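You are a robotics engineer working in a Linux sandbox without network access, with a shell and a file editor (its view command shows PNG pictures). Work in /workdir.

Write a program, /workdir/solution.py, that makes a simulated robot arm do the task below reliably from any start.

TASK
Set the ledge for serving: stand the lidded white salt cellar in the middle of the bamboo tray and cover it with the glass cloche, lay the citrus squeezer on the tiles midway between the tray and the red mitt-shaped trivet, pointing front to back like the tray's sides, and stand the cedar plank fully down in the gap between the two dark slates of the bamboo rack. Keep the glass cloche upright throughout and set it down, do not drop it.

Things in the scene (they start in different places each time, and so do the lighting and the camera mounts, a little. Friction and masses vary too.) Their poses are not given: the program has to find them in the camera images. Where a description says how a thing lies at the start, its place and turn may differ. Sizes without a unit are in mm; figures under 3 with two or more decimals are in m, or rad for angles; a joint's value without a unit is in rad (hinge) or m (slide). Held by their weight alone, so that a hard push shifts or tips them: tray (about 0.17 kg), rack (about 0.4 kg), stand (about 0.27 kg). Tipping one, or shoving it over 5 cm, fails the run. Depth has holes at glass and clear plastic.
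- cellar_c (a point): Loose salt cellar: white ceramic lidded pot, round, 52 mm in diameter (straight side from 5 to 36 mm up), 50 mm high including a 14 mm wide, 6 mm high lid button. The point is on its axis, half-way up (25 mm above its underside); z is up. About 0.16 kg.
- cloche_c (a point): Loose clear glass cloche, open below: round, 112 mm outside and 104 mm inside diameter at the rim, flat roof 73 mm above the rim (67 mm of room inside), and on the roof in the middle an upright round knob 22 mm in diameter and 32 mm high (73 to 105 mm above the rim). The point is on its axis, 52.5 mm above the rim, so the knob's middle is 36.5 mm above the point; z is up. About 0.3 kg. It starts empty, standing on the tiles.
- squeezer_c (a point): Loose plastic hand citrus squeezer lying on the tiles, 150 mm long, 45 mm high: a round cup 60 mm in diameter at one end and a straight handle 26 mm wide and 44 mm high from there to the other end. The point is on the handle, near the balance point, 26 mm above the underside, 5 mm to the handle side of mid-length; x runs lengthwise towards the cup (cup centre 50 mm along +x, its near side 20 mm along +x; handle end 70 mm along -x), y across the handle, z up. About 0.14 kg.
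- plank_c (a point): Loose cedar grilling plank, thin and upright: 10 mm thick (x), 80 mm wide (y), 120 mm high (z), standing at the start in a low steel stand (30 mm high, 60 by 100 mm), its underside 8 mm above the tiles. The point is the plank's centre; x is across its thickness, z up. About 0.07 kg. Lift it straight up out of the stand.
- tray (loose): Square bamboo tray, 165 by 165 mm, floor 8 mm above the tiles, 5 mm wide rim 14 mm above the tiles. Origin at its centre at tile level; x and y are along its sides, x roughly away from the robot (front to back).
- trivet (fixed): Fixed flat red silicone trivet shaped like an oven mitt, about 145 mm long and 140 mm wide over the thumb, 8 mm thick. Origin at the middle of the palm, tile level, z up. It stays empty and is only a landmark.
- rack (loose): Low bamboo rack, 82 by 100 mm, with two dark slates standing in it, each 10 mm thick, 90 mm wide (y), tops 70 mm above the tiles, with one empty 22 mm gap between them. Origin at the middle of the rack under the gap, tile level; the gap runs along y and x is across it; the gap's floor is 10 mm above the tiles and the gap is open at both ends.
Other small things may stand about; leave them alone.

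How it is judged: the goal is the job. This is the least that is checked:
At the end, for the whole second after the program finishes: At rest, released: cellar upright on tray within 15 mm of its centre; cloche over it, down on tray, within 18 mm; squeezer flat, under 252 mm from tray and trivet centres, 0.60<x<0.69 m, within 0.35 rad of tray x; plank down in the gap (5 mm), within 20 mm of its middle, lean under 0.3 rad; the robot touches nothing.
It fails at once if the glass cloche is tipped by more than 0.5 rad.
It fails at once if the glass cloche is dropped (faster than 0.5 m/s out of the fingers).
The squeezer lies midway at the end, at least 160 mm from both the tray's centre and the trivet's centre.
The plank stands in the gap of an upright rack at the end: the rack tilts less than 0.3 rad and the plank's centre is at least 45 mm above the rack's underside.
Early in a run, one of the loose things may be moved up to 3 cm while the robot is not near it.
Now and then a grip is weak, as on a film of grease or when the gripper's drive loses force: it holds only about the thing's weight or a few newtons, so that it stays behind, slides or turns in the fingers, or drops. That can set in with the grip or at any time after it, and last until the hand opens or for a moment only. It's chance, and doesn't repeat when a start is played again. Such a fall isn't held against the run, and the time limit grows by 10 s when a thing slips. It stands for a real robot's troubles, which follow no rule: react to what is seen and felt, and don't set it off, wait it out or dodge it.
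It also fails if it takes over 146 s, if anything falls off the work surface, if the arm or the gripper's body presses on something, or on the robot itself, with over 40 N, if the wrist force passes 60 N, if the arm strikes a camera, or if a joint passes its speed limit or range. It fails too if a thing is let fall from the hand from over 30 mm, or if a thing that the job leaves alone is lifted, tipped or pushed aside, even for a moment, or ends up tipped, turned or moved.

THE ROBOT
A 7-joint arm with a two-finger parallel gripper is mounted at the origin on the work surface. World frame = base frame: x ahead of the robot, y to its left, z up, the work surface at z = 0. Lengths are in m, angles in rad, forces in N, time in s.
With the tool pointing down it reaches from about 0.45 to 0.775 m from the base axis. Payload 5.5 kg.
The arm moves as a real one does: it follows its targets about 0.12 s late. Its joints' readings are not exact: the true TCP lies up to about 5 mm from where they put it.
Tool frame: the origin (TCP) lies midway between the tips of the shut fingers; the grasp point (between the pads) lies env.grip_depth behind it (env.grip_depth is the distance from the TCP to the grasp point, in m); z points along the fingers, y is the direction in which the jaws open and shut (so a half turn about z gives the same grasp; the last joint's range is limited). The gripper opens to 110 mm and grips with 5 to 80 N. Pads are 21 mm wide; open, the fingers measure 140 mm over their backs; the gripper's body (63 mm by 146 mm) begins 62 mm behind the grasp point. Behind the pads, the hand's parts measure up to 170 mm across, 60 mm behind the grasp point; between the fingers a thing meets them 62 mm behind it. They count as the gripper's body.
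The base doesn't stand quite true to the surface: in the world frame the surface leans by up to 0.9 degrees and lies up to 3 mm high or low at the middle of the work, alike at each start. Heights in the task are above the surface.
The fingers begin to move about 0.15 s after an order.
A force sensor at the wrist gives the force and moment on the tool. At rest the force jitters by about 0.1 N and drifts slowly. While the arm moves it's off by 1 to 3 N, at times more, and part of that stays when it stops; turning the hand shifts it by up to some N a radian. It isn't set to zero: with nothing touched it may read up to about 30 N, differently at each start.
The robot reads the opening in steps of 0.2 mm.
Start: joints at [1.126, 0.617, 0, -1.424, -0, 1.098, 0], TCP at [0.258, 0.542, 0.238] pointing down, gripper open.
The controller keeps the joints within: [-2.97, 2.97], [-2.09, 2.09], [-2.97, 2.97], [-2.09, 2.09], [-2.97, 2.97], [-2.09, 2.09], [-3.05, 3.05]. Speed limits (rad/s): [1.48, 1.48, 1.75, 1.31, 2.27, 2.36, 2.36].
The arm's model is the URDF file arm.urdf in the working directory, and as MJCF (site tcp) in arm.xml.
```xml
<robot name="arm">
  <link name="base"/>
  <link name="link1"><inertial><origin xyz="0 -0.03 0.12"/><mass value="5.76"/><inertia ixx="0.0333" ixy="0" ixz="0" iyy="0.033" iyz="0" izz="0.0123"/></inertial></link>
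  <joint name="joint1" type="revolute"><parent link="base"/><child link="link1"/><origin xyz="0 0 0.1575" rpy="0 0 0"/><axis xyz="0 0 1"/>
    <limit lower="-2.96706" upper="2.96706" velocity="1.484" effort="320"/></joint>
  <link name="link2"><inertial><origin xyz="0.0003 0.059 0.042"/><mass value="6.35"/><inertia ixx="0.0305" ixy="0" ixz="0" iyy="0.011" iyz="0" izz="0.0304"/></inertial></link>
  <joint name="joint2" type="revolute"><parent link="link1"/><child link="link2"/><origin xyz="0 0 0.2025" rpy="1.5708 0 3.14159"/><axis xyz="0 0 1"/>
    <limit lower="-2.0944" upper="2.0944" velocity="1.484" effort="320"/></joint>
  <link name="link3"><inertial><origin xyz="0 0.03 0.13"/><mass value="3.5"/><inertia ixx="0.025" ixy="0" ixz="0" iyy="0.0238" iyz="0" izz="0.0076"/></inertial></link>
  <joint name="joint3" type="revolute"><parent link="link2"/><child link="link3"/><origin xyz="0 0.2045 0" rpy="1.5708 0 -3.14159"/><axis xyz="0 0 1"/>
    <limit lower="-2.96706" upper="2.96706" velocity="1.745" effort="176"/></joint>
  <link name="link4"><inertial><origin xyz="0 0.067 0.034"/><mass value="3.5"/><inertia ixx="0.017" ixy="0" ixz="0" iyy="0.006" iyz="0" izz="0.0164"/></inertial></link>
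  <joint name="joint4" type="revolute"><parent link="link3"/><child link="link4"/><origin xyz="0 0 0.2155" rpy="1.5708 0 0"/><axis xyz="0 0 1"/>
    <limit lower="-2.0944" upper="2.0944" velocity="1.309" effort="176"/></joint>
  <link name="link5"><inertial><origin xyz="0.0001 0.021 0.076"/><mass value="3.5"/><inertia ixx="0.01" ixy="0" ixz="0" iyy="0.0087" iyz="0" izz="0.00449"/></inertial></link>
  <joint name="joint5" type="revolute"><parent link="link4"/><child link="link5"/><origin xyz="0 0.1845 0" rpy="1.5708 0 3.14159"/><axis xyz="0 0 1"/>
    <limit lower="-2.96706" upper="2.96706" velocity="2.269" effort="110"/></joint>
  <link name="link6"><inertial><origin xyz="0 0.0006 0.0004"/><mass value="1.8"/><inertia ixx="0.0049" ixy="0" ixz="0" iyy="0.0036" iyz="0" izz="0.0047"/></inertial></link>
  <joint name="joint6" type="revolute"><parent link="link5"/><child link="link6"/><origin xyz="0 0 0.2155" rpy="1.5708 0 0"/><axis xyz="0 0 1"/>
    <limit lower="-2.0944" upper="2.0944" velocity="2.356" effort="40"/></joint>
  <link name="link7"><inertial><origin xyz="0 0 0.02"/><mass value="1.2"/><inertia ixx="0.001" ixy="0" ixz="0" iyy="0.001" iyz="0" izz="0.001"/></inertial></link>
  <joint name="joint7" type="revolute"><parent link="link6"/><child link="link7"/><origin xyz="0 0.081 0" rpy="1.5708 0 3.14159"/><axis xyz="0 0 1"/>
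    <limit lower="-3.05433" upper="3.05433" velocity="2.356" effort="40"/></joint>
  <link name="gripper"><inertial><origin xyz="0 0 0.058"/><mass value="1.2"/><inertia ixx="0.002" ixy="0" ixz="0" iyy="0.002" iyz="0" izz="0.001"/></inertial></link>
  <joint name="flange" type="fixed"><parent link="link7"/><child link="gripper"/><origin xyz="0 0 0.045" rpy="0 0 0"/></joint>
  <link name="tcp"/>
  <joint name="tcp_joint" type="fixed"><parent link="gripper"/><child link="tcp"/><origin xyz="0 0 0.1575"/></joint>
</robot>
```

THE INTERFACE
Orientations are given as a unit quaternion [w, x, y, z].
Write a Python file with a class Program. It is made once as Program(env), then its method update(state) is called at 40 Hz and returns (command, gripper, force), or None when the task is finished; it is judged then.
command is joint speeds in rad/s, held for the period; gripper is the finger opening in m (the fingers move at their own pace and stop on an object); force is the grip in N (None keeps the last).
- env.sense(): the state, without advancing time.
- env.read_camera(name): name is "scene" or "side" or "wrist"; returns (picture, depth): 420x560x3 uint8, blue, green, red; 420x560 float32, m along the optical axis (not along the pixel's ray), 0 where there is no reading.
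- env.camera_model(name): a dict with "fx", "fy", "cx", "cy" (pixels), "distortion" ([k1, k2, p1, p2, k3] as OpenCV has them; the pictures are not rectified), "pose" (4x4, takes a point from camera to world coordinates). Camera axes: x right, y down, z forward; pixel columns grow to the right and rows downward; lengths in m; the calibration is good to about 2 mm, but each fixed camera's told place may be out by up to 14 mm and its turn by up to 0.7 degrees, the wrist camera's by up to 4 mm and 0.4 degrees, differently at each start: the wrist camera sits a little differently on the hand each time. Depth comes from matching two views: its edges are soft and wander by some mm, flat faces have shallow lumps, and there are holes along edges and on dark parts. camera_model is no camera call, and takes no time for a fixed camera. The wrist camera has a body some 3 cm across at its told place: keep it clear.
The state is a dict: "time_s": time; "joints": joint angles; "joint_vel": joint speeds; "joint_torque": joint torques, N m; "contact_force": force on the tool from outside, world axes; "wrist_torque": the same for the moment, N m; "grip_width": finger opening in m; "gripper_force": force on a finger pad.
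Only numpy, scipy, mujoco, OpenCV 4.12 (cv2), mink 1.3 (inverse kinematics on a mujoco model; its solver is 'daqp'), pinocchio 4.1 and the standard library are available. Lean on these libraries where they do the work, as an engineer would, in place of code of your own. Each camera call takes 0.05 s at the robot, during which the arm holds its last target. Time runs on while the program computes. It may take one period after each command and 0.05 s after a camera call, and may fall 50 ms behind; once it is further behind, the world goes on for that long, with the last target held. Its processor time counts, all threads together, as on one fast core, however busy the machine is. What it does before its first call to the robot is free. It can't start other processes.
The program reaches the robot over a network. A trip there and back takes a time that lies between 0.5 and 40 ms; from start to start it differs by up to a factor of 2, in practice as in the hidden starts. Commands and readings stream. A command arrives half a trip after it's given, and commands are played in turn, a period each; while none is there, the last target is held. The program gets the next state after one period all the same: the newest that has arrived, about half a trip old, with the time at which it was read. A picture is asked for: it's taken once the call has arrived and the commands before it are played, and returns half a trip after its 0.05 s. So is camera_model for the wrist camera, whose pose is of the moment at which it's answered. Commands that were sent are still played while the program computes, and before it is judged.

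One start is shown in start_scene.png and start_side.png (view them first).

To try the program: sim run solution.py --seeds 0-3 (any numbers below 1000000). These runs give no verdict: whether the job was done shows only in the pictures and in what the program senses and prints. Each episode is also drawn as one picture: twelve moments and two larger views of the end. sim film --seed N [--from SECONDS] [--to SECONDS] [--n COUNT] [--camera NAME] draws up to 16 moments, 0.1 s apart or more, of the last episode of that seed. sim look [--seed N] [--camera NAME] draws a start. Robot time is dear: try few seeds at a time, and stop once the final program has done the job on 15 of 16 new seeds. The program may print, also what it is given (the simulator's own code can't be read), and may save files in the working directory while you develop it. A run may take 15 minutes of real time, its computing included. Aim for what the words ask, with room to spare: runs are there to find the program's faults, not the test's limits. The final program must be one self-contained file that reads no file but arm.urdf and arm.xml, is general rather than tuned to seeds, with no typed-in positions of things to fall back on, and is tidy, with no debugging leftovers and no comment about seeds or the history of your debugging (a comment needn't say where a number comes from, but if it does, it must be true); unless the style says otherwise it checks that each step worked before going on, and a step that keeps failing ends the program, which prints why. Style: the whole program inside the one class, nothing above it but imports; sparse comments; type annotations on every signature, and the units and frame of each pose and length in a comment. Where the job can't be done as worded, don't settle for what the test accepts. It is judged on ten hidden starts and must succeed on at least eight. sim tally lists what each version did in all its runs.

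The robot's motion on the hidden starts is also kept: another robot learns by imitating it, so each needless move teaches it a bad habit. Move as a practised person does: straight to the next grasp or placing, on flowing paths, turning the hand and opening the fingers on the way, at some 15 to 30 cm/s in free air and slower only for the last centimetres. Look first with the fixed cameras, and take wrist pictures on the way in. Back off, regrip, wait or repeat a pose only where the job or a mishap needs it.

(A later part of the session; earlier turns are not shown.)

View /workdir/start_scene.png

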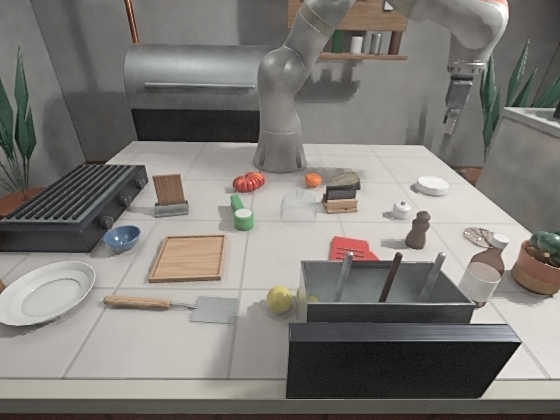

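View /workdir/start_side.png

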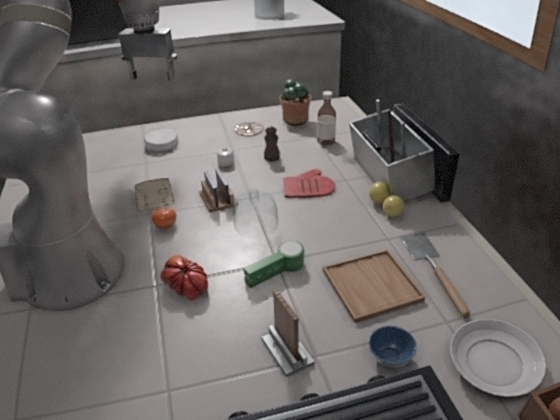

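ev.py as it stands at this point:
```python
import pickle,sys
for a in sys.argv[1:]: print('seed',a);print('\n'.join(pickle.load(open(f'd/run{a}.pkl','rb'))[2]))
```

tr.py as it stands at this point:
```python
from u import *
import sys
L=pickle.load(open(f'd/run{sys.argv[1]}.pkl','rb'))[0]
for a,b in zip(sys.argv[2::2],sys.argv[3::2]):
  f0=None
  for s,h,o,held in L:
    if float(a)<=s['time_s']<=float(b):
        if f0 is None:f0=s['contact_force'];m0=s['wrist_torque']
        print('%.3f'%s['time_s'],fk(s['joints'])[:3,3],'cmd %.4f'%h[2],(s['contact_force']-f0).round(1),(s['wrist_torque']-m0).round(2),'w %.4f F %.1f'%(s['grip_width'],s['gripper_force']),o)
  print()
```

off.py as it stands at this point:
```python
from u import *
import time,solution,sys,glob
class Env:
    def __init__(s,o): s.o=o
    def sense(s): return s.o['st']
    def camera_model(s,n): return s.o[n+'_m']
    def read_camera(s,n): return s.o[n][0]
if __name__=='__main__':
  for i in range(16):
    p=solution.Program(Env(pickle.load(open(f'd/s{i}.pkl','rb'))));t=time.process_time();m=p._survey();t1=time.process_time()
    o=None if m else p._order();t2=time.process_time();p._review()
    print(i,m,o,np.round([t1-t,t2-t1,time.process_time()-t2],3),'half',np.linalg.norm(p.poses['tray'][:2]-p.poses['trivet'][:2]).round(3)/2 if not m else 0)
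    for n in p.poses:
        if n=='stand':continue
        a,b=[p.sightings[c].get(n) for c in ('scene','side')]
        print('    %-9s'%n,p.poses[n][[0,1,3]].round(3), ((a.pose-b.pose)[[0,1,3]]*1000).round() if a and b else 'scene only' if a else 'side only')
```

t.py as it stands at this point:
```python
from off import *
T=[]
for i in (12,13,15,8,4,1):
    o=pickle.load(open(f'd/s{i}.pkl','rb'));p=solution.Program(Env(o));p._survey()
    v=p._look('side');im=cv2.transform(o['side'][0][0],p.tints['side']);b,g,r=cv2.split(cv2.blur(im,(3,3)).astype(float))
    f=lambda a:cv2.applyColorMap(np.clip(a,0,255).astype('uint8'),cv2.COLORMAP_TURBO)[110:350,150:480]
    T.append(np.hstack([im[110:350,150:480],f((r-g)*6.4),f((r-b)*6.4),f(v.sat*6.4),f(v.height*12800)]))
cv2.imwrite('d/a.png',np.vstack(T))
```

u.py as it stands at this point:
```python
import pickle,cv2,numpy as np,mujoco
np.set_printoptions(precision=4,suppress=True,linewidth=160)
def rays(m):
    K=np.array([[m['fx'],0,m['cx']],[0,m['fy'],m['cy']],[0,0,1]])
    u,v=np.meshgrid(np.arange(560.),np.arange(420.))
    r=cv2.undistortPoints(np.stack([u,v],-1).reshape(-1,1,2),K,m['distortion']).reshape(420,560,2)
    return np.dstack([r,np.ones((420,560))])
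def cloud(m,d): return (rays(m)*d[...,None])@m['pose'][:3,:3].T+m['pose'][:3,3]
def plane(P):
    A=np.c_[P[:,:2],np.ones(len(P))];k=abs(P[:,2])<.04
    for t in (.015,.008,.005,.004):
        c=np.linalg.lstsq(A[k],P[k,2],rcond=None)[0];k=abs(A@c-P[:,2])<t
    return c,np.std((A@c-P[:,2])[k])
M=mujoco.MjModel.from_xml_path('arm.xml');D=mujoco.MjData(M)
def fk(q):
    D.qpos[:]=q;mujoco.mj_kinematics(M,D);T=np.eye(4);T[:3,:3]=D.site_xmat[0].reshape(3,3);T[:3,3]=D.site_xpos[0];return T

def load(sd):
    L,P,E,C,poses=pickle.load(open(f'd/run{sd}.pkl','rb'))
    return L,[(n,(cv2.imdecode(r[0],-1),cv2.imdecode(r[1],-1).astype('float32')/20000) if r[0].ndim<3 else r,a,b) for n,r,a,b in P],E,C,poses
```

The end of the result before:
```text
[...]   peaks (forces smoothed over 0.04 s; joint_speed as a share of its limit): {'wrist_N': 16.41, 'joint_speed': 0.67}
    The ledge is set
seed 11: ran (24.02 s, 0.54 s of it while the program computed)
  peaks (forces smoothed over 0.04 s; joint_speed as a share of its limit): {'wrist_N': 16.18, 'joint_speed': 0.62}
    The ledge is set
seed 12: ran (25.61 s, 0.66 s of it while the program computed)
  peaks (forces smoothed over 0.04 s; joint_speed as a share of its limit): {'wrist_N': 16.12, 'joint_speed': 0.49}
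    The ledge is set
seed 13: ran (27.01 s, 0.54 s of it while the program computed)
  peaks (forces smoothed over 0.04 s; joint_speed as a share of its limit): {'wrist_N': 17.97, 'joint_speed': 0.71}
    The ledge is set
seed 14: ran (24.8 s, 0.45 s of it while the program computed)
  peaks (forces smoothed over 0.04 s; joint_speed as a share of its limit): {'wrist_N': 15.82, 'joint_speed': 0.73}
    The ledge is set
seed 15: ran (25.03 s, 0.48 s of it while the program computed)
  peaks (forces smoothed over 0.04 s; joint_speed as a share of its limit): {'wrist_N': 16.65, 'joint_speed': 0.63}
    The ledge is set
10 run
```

```bash
cd /workdir; cat > sm.py <<'E'
from u import *
import sys,glob
T=[]
for sd in range(int(sys.argv[1]),int(sys.argv[2])+1):
    L,P,E,C,poses=pickle.load(open(f'd/run{sd}.pkl','rb'));out=[]
    for n in ('cellar','cloche','squeezer','plank'):
        S=[s for s,h,o,held in L if held==n]
        if len(S)<40: continue
        w=np.array([s['grip_width'] for s in S]);F=np.array([s['gripper_force'] for s in S]);out.append('%s dw%.1f F%.0f/%.0f'%(n[:3],np.ptp(w)*1e3,F[:-38].min(),F.min()))
    d=lambda a,b:round(np.linalg.norm(poses[a][:2]-poses[b][:2])*1e3)
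    print(sd,out,'cel',d('cellar','tray'),'clo',d('cloche','tray'),'pl',d('plank','rack'),'sq',d('squeezer','tray'),d('squeezer','trivet'),poses['squeezer'][0].round(3),[e.split('push')[1].split(']')[0].split()[-1] for e in E if 'touched' in e])
    for e in E:
        if 'REVIEW' in e and 'stand' not in e or 'False' in e:print('      ',e)
        if 'measure' in e and np.abs(np.array(e.split(' d [')[1].split(']')[0].split(),float)[[0,1,3]]/[12,12,200]).max()>1:print('      ',e)
    f=max(glob.glob(f'pics/film_*_{sd}.png'),key=lambda f:int(f.split('_')[1]));im=cv2.imread(f);T.append(cv2.putText(im[-400:-30,680:1140].copy(),str(sd),(5,25),0,.8,(0,255,255),2))
while len(T)%4:T.append(T[0]*0)
cv2.imwrite('d/a.png',np.vstack([np.hstack(T[i:i+4]) for i in range(0,len(T),4)]))
E
python sm.py 6 15; cat > sp.py <<'E'
from u import *
import sys
im=np.full((300*len(sys.argv[1:]),1800,3),255,'uint8')
for k,sd in enumerate(sys.argv[1:]):
    L=pickle.load(open(f'd/run{sd}.pkl','rb'))[0];t=np.array([l[0]['time_s'] for l in L]);p=np.array([fk(l[0]['joints'])[:3,3] for l in L]);v=np.r_[0,np.linalg.norm(np.diff(p,axis=0),axis=1)/np.maximum(np.diff(t),1e-3)]
    for y in (0,.1,.2,.3):cv2.line(im,(0,int(300*k+290-y*800)),(1800,int(300*k+290-y*800)),(200,200,200))
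    for a,c in ((v,(0,0,255)),(p[:,2],(255,0,0)),(np.array([l[0]['grip_width'] for l in L]),(0,160,0)),(np.array([l[1][3] for l in L])*.07+.15,(0,0,0))):
        cv2.polylines(im,[np.c_[t*1800/t[-1],300*k+290-a*800].astype('int32')],False,c,1,16)
cv2.imwrite('d/b.png',im)
E
python sp.py 7 9 13
```

View /workdir/d/a.png

View /workdir/d/b.png

```text
6 ['cel dw0.2 F20/9', 'clo dw0.4 F25/9', 'squ dw0.2 F25/9', 'pla dw0.2 F20/9'] cel 2 clo 1 pl 4 sq 237 234 0.644 ['19.5', '18.4', '18.7', '8.8']
       11.06 measure rack True pic 11 [ 0.4936 -0.0339 -0.0019 -0.3456] d [-12.1   5.   -1.9 -62.3] cpu 0.0117
       13.79 measure squeezer True pic 13 [ 0.4491 -0.2085 -0.0005  0.124 ] d [-12.8   1.9  -0.5  -1.7] cpu 0.0257
7 ['cel dw0.4 F20/9', 'clo dw0.2 F25/9', 'squ dw0.0 F25/9', 'pla dw0.2 F20/9'] cel 2 clo 0 pl 2 sq 247 248 0.649 ['18.4', '18.1', '17.8', '18.3']
       4.70 REVIEW moved rack [0.0221 0.0065 0.     0.    ]
8 ['cel dw0.2 F20/9', 'clo dw0.2 F25/9', 'squ dw0.0 F25/9', 'pla dw0.2 F20/9'] cel 2 clo 1 pl 2 sq 206 212 0.639 ['22.7', '21.2', '19.4', '19.4']
       7.03 measure squeezer True pic 8 [ 0.4308  0.415  -0.0072 -0.4425] d [-15.9  -1.1  -7.2  -7. ] cpu 0.0278
9 ['cel dw0.2 F20/9', 'clo dw0.2 F25/9', 'squ dw0.2 F25/9', 'pla dw0.2 F20/9'] cel 1 clo 1 pl 3 sq 224 221 0.626 ['19.', '3.2', '18.8', '20.']
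       2.52 REVIEW moved tray [-0.0131  0.0193  0.      0.    ]
10 ['cel dw0.2 F20/9', 'clo dw0.2 F25/9', 'squ dw0.2 F25/9', 'pla dw0.2 F20/9'] cel 1 clo 1 pl 3 sq 213 215 0.626 ['18.6', '20.7', '19.1', '20.2']
       1.50 measure cellar True pic 3 [ 0.4127  0.3458 -0.0075  0.    ] d [ -4.2 -17.4  -7.5   0. ] cpu 0.0
       7.85 REVIEW moved rack [-0.012   0.0094  0.      0.    ]
11 ['cel dw0.2 F20/9', 'clo dw0.2 F25/9', 'squ dw0.2 F25/9', 'pla dw0.2 F20/9'] cel 2 clo 0 pl 2 sq 215 216 0.612 ['18.2', '20.4', '18.', '17.6']
12 ['cel dw0.2 F20/9', 'clo dw0.2 F25/9', 'squ dw0.2 F25/9', 'pla dw0.2 F20/9'] cel 1 clo 2 pl 2 sq 195 194 0.616 ['21.1', '15.3', '16.1', '18.9']
       3.48 REVIEW moved cloche [0.0206 0.0087 0.     0.    ]
13 ['cel dw0.2 F20/9', 'clo dw0.2 F25/9', 'squ dw0.2 F25/9', 'pla dw0.2 F20/9'] cel 1 clo 1 pl 4 sq 238 237 0.638 ['20.4', '20.5', '19.7', '19.8']
       5.57 measure rack True pic 6 [ 0.4953 -0.1473 -0.0029 -0.2892] d [  5.9 -14.8  -2.9   0.1] cpu 0.0079
       10.93 measure tray True pic 11 [ 0.6657 -0.2415 -0.0023 -0.0726] d [-8.  13.  -2.3 -5.7] cpu 0.0159
14 ['cel dw0.2 F20/9', 'clo dw0.2 F25/9', 'squ dw0.2 F25/9', 'pla dw0.2 F20/9'] cel 1 clo 1 pl 4 sq 203 201 0.636 ['18.5', '18.7', '17.4', '13.7']
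       4.72 measure rack True pic 6 [ 0.4113  0.1342 -0.0036  0.1119] d [ -19.2    2.3   -3.6 -155.8] cpu 0.008
15 ['cel dw0.2 F20/9', 'clo dw0.2 F25/9', 'squ dw0.2 F25/9', 'pla dw0.2 F20/9'] cel 2 clo 2 pl 4 sq 198 199 0.639 ['21.1', '19.1', '18.3', '18.7']
       3.02 REVIEW moved tray [-0.0121 -0.0244  0.      0.    ]
```

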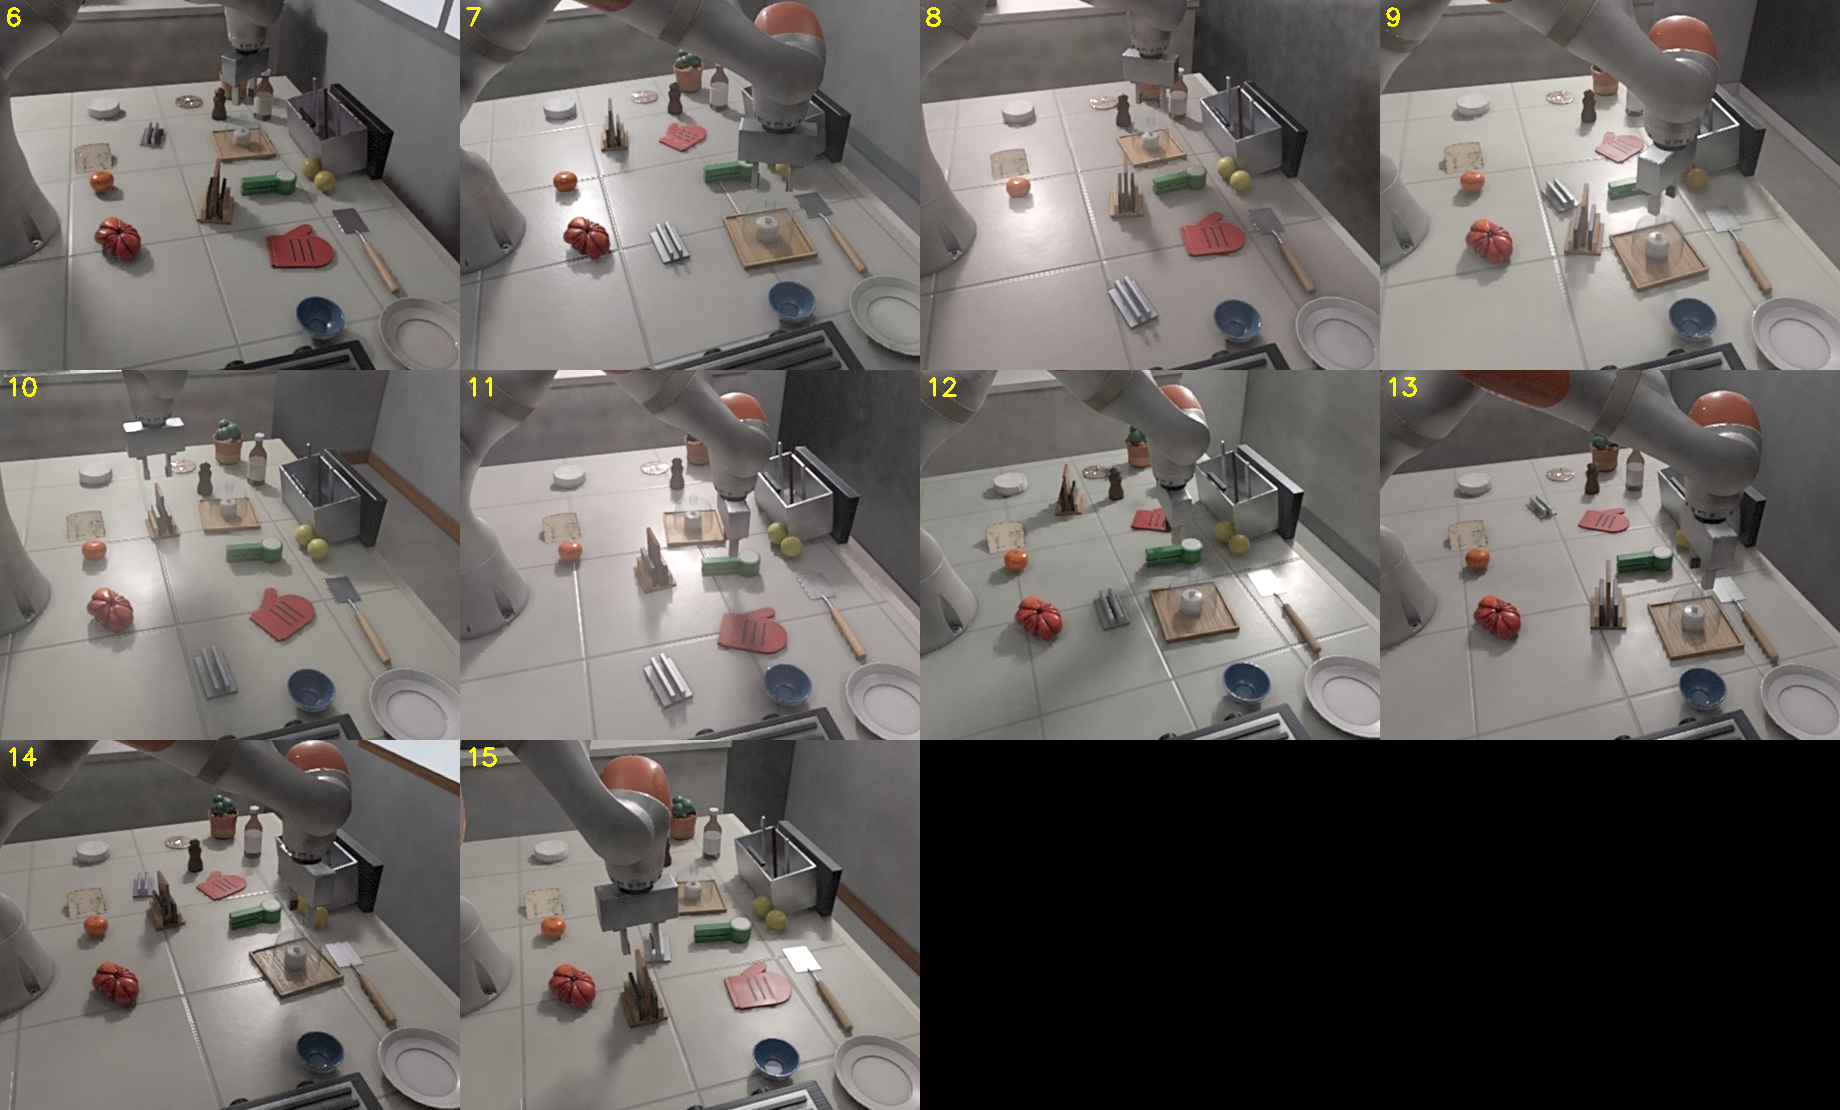

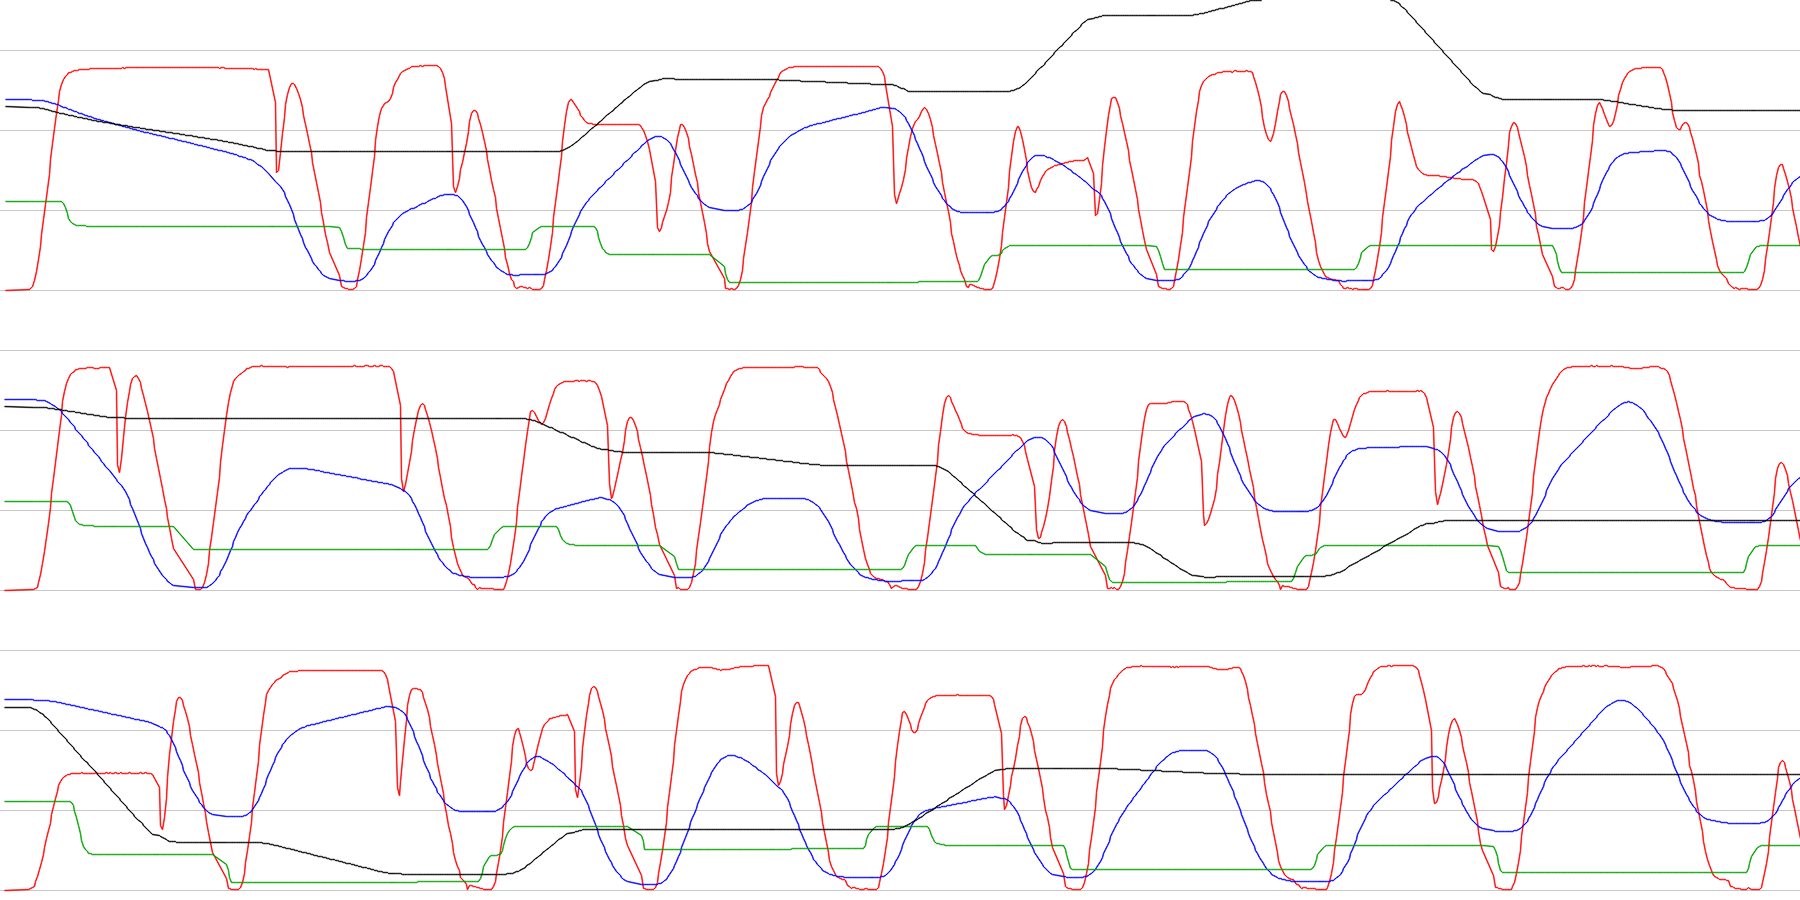

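```bash
cd /workdir; python ev.py 9 6 | grep -E "touched|seed"; T=$(python ev.py 9 | grep touched | sed -n 2p | cut -d' ' -f1); python tr.py 9 $(python -c "print($T-.4,$T+.3)"); cat > t.py <<'E'
from off import *
class Replay:
    def __init__(s,sd): s.L,s.P,s.E,s.C,s.poses=load(sd);s.i=0;s.after=False
    def sense(s): return s.P[s.i][3 if s.after else 2]
    def camera_model(s,n): return s.C[n]
    def read_camera(s,n):
        if s.i<3: s.i=['wrist','scene','side'].index(n)
        s.after=True;return s.P[s.i][1]
    def view(s,p,i): s.i=i;s.after=False;return p._look(s.P[i][0])
if __name__=='__main__':
  T=[]
  for sd in range(16):
    e=Replay(sd);p=solution.Program(e);p._survey();g=e.poses['trivet'];best=(0,None)
    for i in range(3,len(e.P)):
        if e.P[i][0]!='wrist':continue
        v=e.view(p,i);k=(abs(v.x-g[0])<.1)&(abs(v.y-g[1])<.1)&(v.height<.02)&(v.depth>0);A=np.zeros((200,200,3),'uint8');A[((g[1]-v.y[k])*1000+100).astype(int).clip(0,199),((v.x[k]-g[0])*1000+100).astype(int).clip(0,199)]=e.P[i][1][0][k]
        n=(A[...,2]>1.5*A[...,1]).sum()
        if n>best[0]:best=(n,A)
    if best[0]>4000:
        A=cv2.resize(best[1],None,fx=2,fy=2);cv2.circle(A,(200,200),104,(0,255,0));cv2.putText(A,str(sd),(5,20),0,.7,(0,255,255),2);T.append(A)
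  while len(T)%4:T.append(T[0]*0)
  cv2.imwrite('d/a.png',np.vstack([np.hstack(T[i:i+4]) for i in range(0,len(T),4)]))
E
cp t.py rp.py; python t.py
```

View /workdir/d/a.png

```text
seed 9
6.42 follow touched something [ 0.604  -0.2194  0.0162  0.926 ] push [-4.   0.9 19. ] w 0.0512
12.01 follow touched something [0.6299 0.0026 0.0114 0.0791] push [ 0.7 -0.3  3.2] w 0.026
17.27 follow touched something [ 0.461  -0.1319  0.0986 -1.9025] push [-0.6  2.  18.8] w 0.01
23.36 follow touched something [ 0.604  -0.2194  0.0845 -0.9025] push [-2.8  1.4 20. ] w 0.0217
seed 6
5.33 follow touched something [0.6464 0.2516 0.0112 0.926 ] push [-4.  -1.7 19.5] w 0.0517
12.11 follow touched something [ 0.4935 -0.0339  0.0993 -1.9164] push [-2.5 -1.9 18.4] w 0.01
17.37 follow touched something [ 0.6418  0.0152  0.0114 -3.1804] push [-3.9  1.5 18.7] w 0.026
24.93 follow touched something [ 0.6463  0.2516  0.0812 -0.9804] push [1.5 0.6 8.8] w 0.0219
11.633 [0.6297 0.0026 0.0182] cmd 0.0133 [0. 0. 0.] [0. 0. 0.] w 0.0260 F 9.0 0.0
11.658 [0.6297 0.0026 0.0169] cmd 0.0130 [-0.  -0.1  0.1] [-0.    0.    0.01] w 0.0260 F 9.0 0.0
11.683 [0.6298 0.0026 0.0159] cmd 0.0127 [-0.2  0.4  0.6] [0.   0.01 0.  ] w 0.0260 F 9.0 0.0
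11.708 [0.6298 0.0026 0.0151] cmd 0.0124 [0.4 0.5 0.8] [-0.01 -0.01 -0.  ] w 0.0260 F 9.0 0.0
11.733 [0.6298 0.0026 0.0145] cmd 0.0121 [1.1 0.7 1. ] [-0.01 -0.01  0.02] w 0.0260 F 9.0 0.0
11.758 [0.6298 0.0026 0.014 ] cmd 0.0118 [1.  0.8 1.1] [ 0.01 -0.01 -0.  ] w 0.0260 F 9.0 0.0
11.783 [0.6299 0.0026 0.0135] cmd 0.0115 [0.6 0.6 1.7] [0.01 0.01 0.  ] w 0.0260 F 9.0 0.0
11.808 [0.6299 0.0026 0.0131] cmd 0.0112 [0.8 0.8 1.6] [-0.   -0.01  0.  ] w 0.0260 F 9.0 0.0
11.833 [0.6299 0.0026 0.0127] cmd 0.0109 [1.  0.8 2.2] [ 0.   -0.01  0.01] w 0.0260 F 9.0 0.0
11.858 [0.6299 0.0026 0.0124] cmd 0.0106 [0.7 0.5 2.2] [0.   0.   0.01] w 0.0260 F 9.0 0.0
11.883 [0.6299 0.0026 0.0121] cmd 0.0103 [0.5 0.7 2. ] [0.01 0.01 0.01] w 0.0260 F 9.0 0.0
11.908 [0.6299 0.0026 0.0117] cmd 0.0100 [0.6 0.4 3. ] [ 0.02  0.03 -0.04] w 0.0260 F 9.0 0.0
11.933 [0.6299 0.0026 0.0114] cmd 0.0105 [0.5 0.9 4.6] [0.05 0.04 0.  ] w 0.0260 F 9.0 0.0
11.958 [0.63   0.0026 0.0112] cmd 0.0110 [1.1 0.6 4.8] [-0.02  0.03 -0.  ] w 0.0260 F 9.0 0.0
11.983 [0.63   0.0026 0.0109] cmd 0.0114 [1.2 0.6 4.2] [-0.02  0.01  0.  ] w 0.0260 F 9.0 0.0
12.008 [0.63   0.0026 0.0107] cmd 0.0114 [1.2 0.2 4.1] [-0.04 -0.02  0.01] w 0.0260 F 9.0 0.056
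12.033 [0.63   0.0026 0.0107] cmd 0.0114 [1.3 0.2 3.3] [-0.04 -0.08  0.01] w 0.0260 F 9.0 0.056
12.058 [0.6299 0.0026 0.0108] cmd 0.0114 [1.  0.2 2.4] [-0.01  0.    0.01] w 0.0260 F 9.0 0.056
12.083 [0.6299 0.0026 0.0109] cmd 0.0114 [0.6 0.4 2.5] [-0.01  0.    0.01] w 0.0260 F 9.0 0.056
12.108 [0.6299 0.0026 0.0111] cmd 0.0114 [0.7 0.7 2.8] [-0.01  0.02  0.  ] w 0.0260 F 9.0 0.056
12.133 [0.6299 0.0026 0.0112] cmd 0.0114 [0.8 0.8 3. ] [-0.01  0.03 -0.01] w 0.0260 F 9.0 0.056
12.158 [0.6299 0.0026 0.0112] cmd 0.0114 [0.7 0.6 2.8] [-0.02  0.02  0.01] w 0.0260 F 9.0 0.056
12.183 [0.6299 0.0026 0.0113] cmd 0.0114 [0.6 0.8 3.8] [-0.01  0.03  0.01] w 0.0264 F 0.0 0.056
12.208 [0.6299 0.0026 0.0114] cmd 0.0114 [0.6 0.  3.8] [0.01 0.01 0.01] w 0.0307 F 0.0 0.056
12.233 [0.63   0.0026 0.0114] cmd 0.0114 [1.1 0.3 3.6] [-0.    0.01  0.01] w 0.0375 F 0.0 0.056
12.258 [0.63   0.0026 0.0114] cmd 0.0119 [1.2 0.1 3.6] [ 0.01  0.02 -0.  ] w 0.0449 F 0.0 0.056
```

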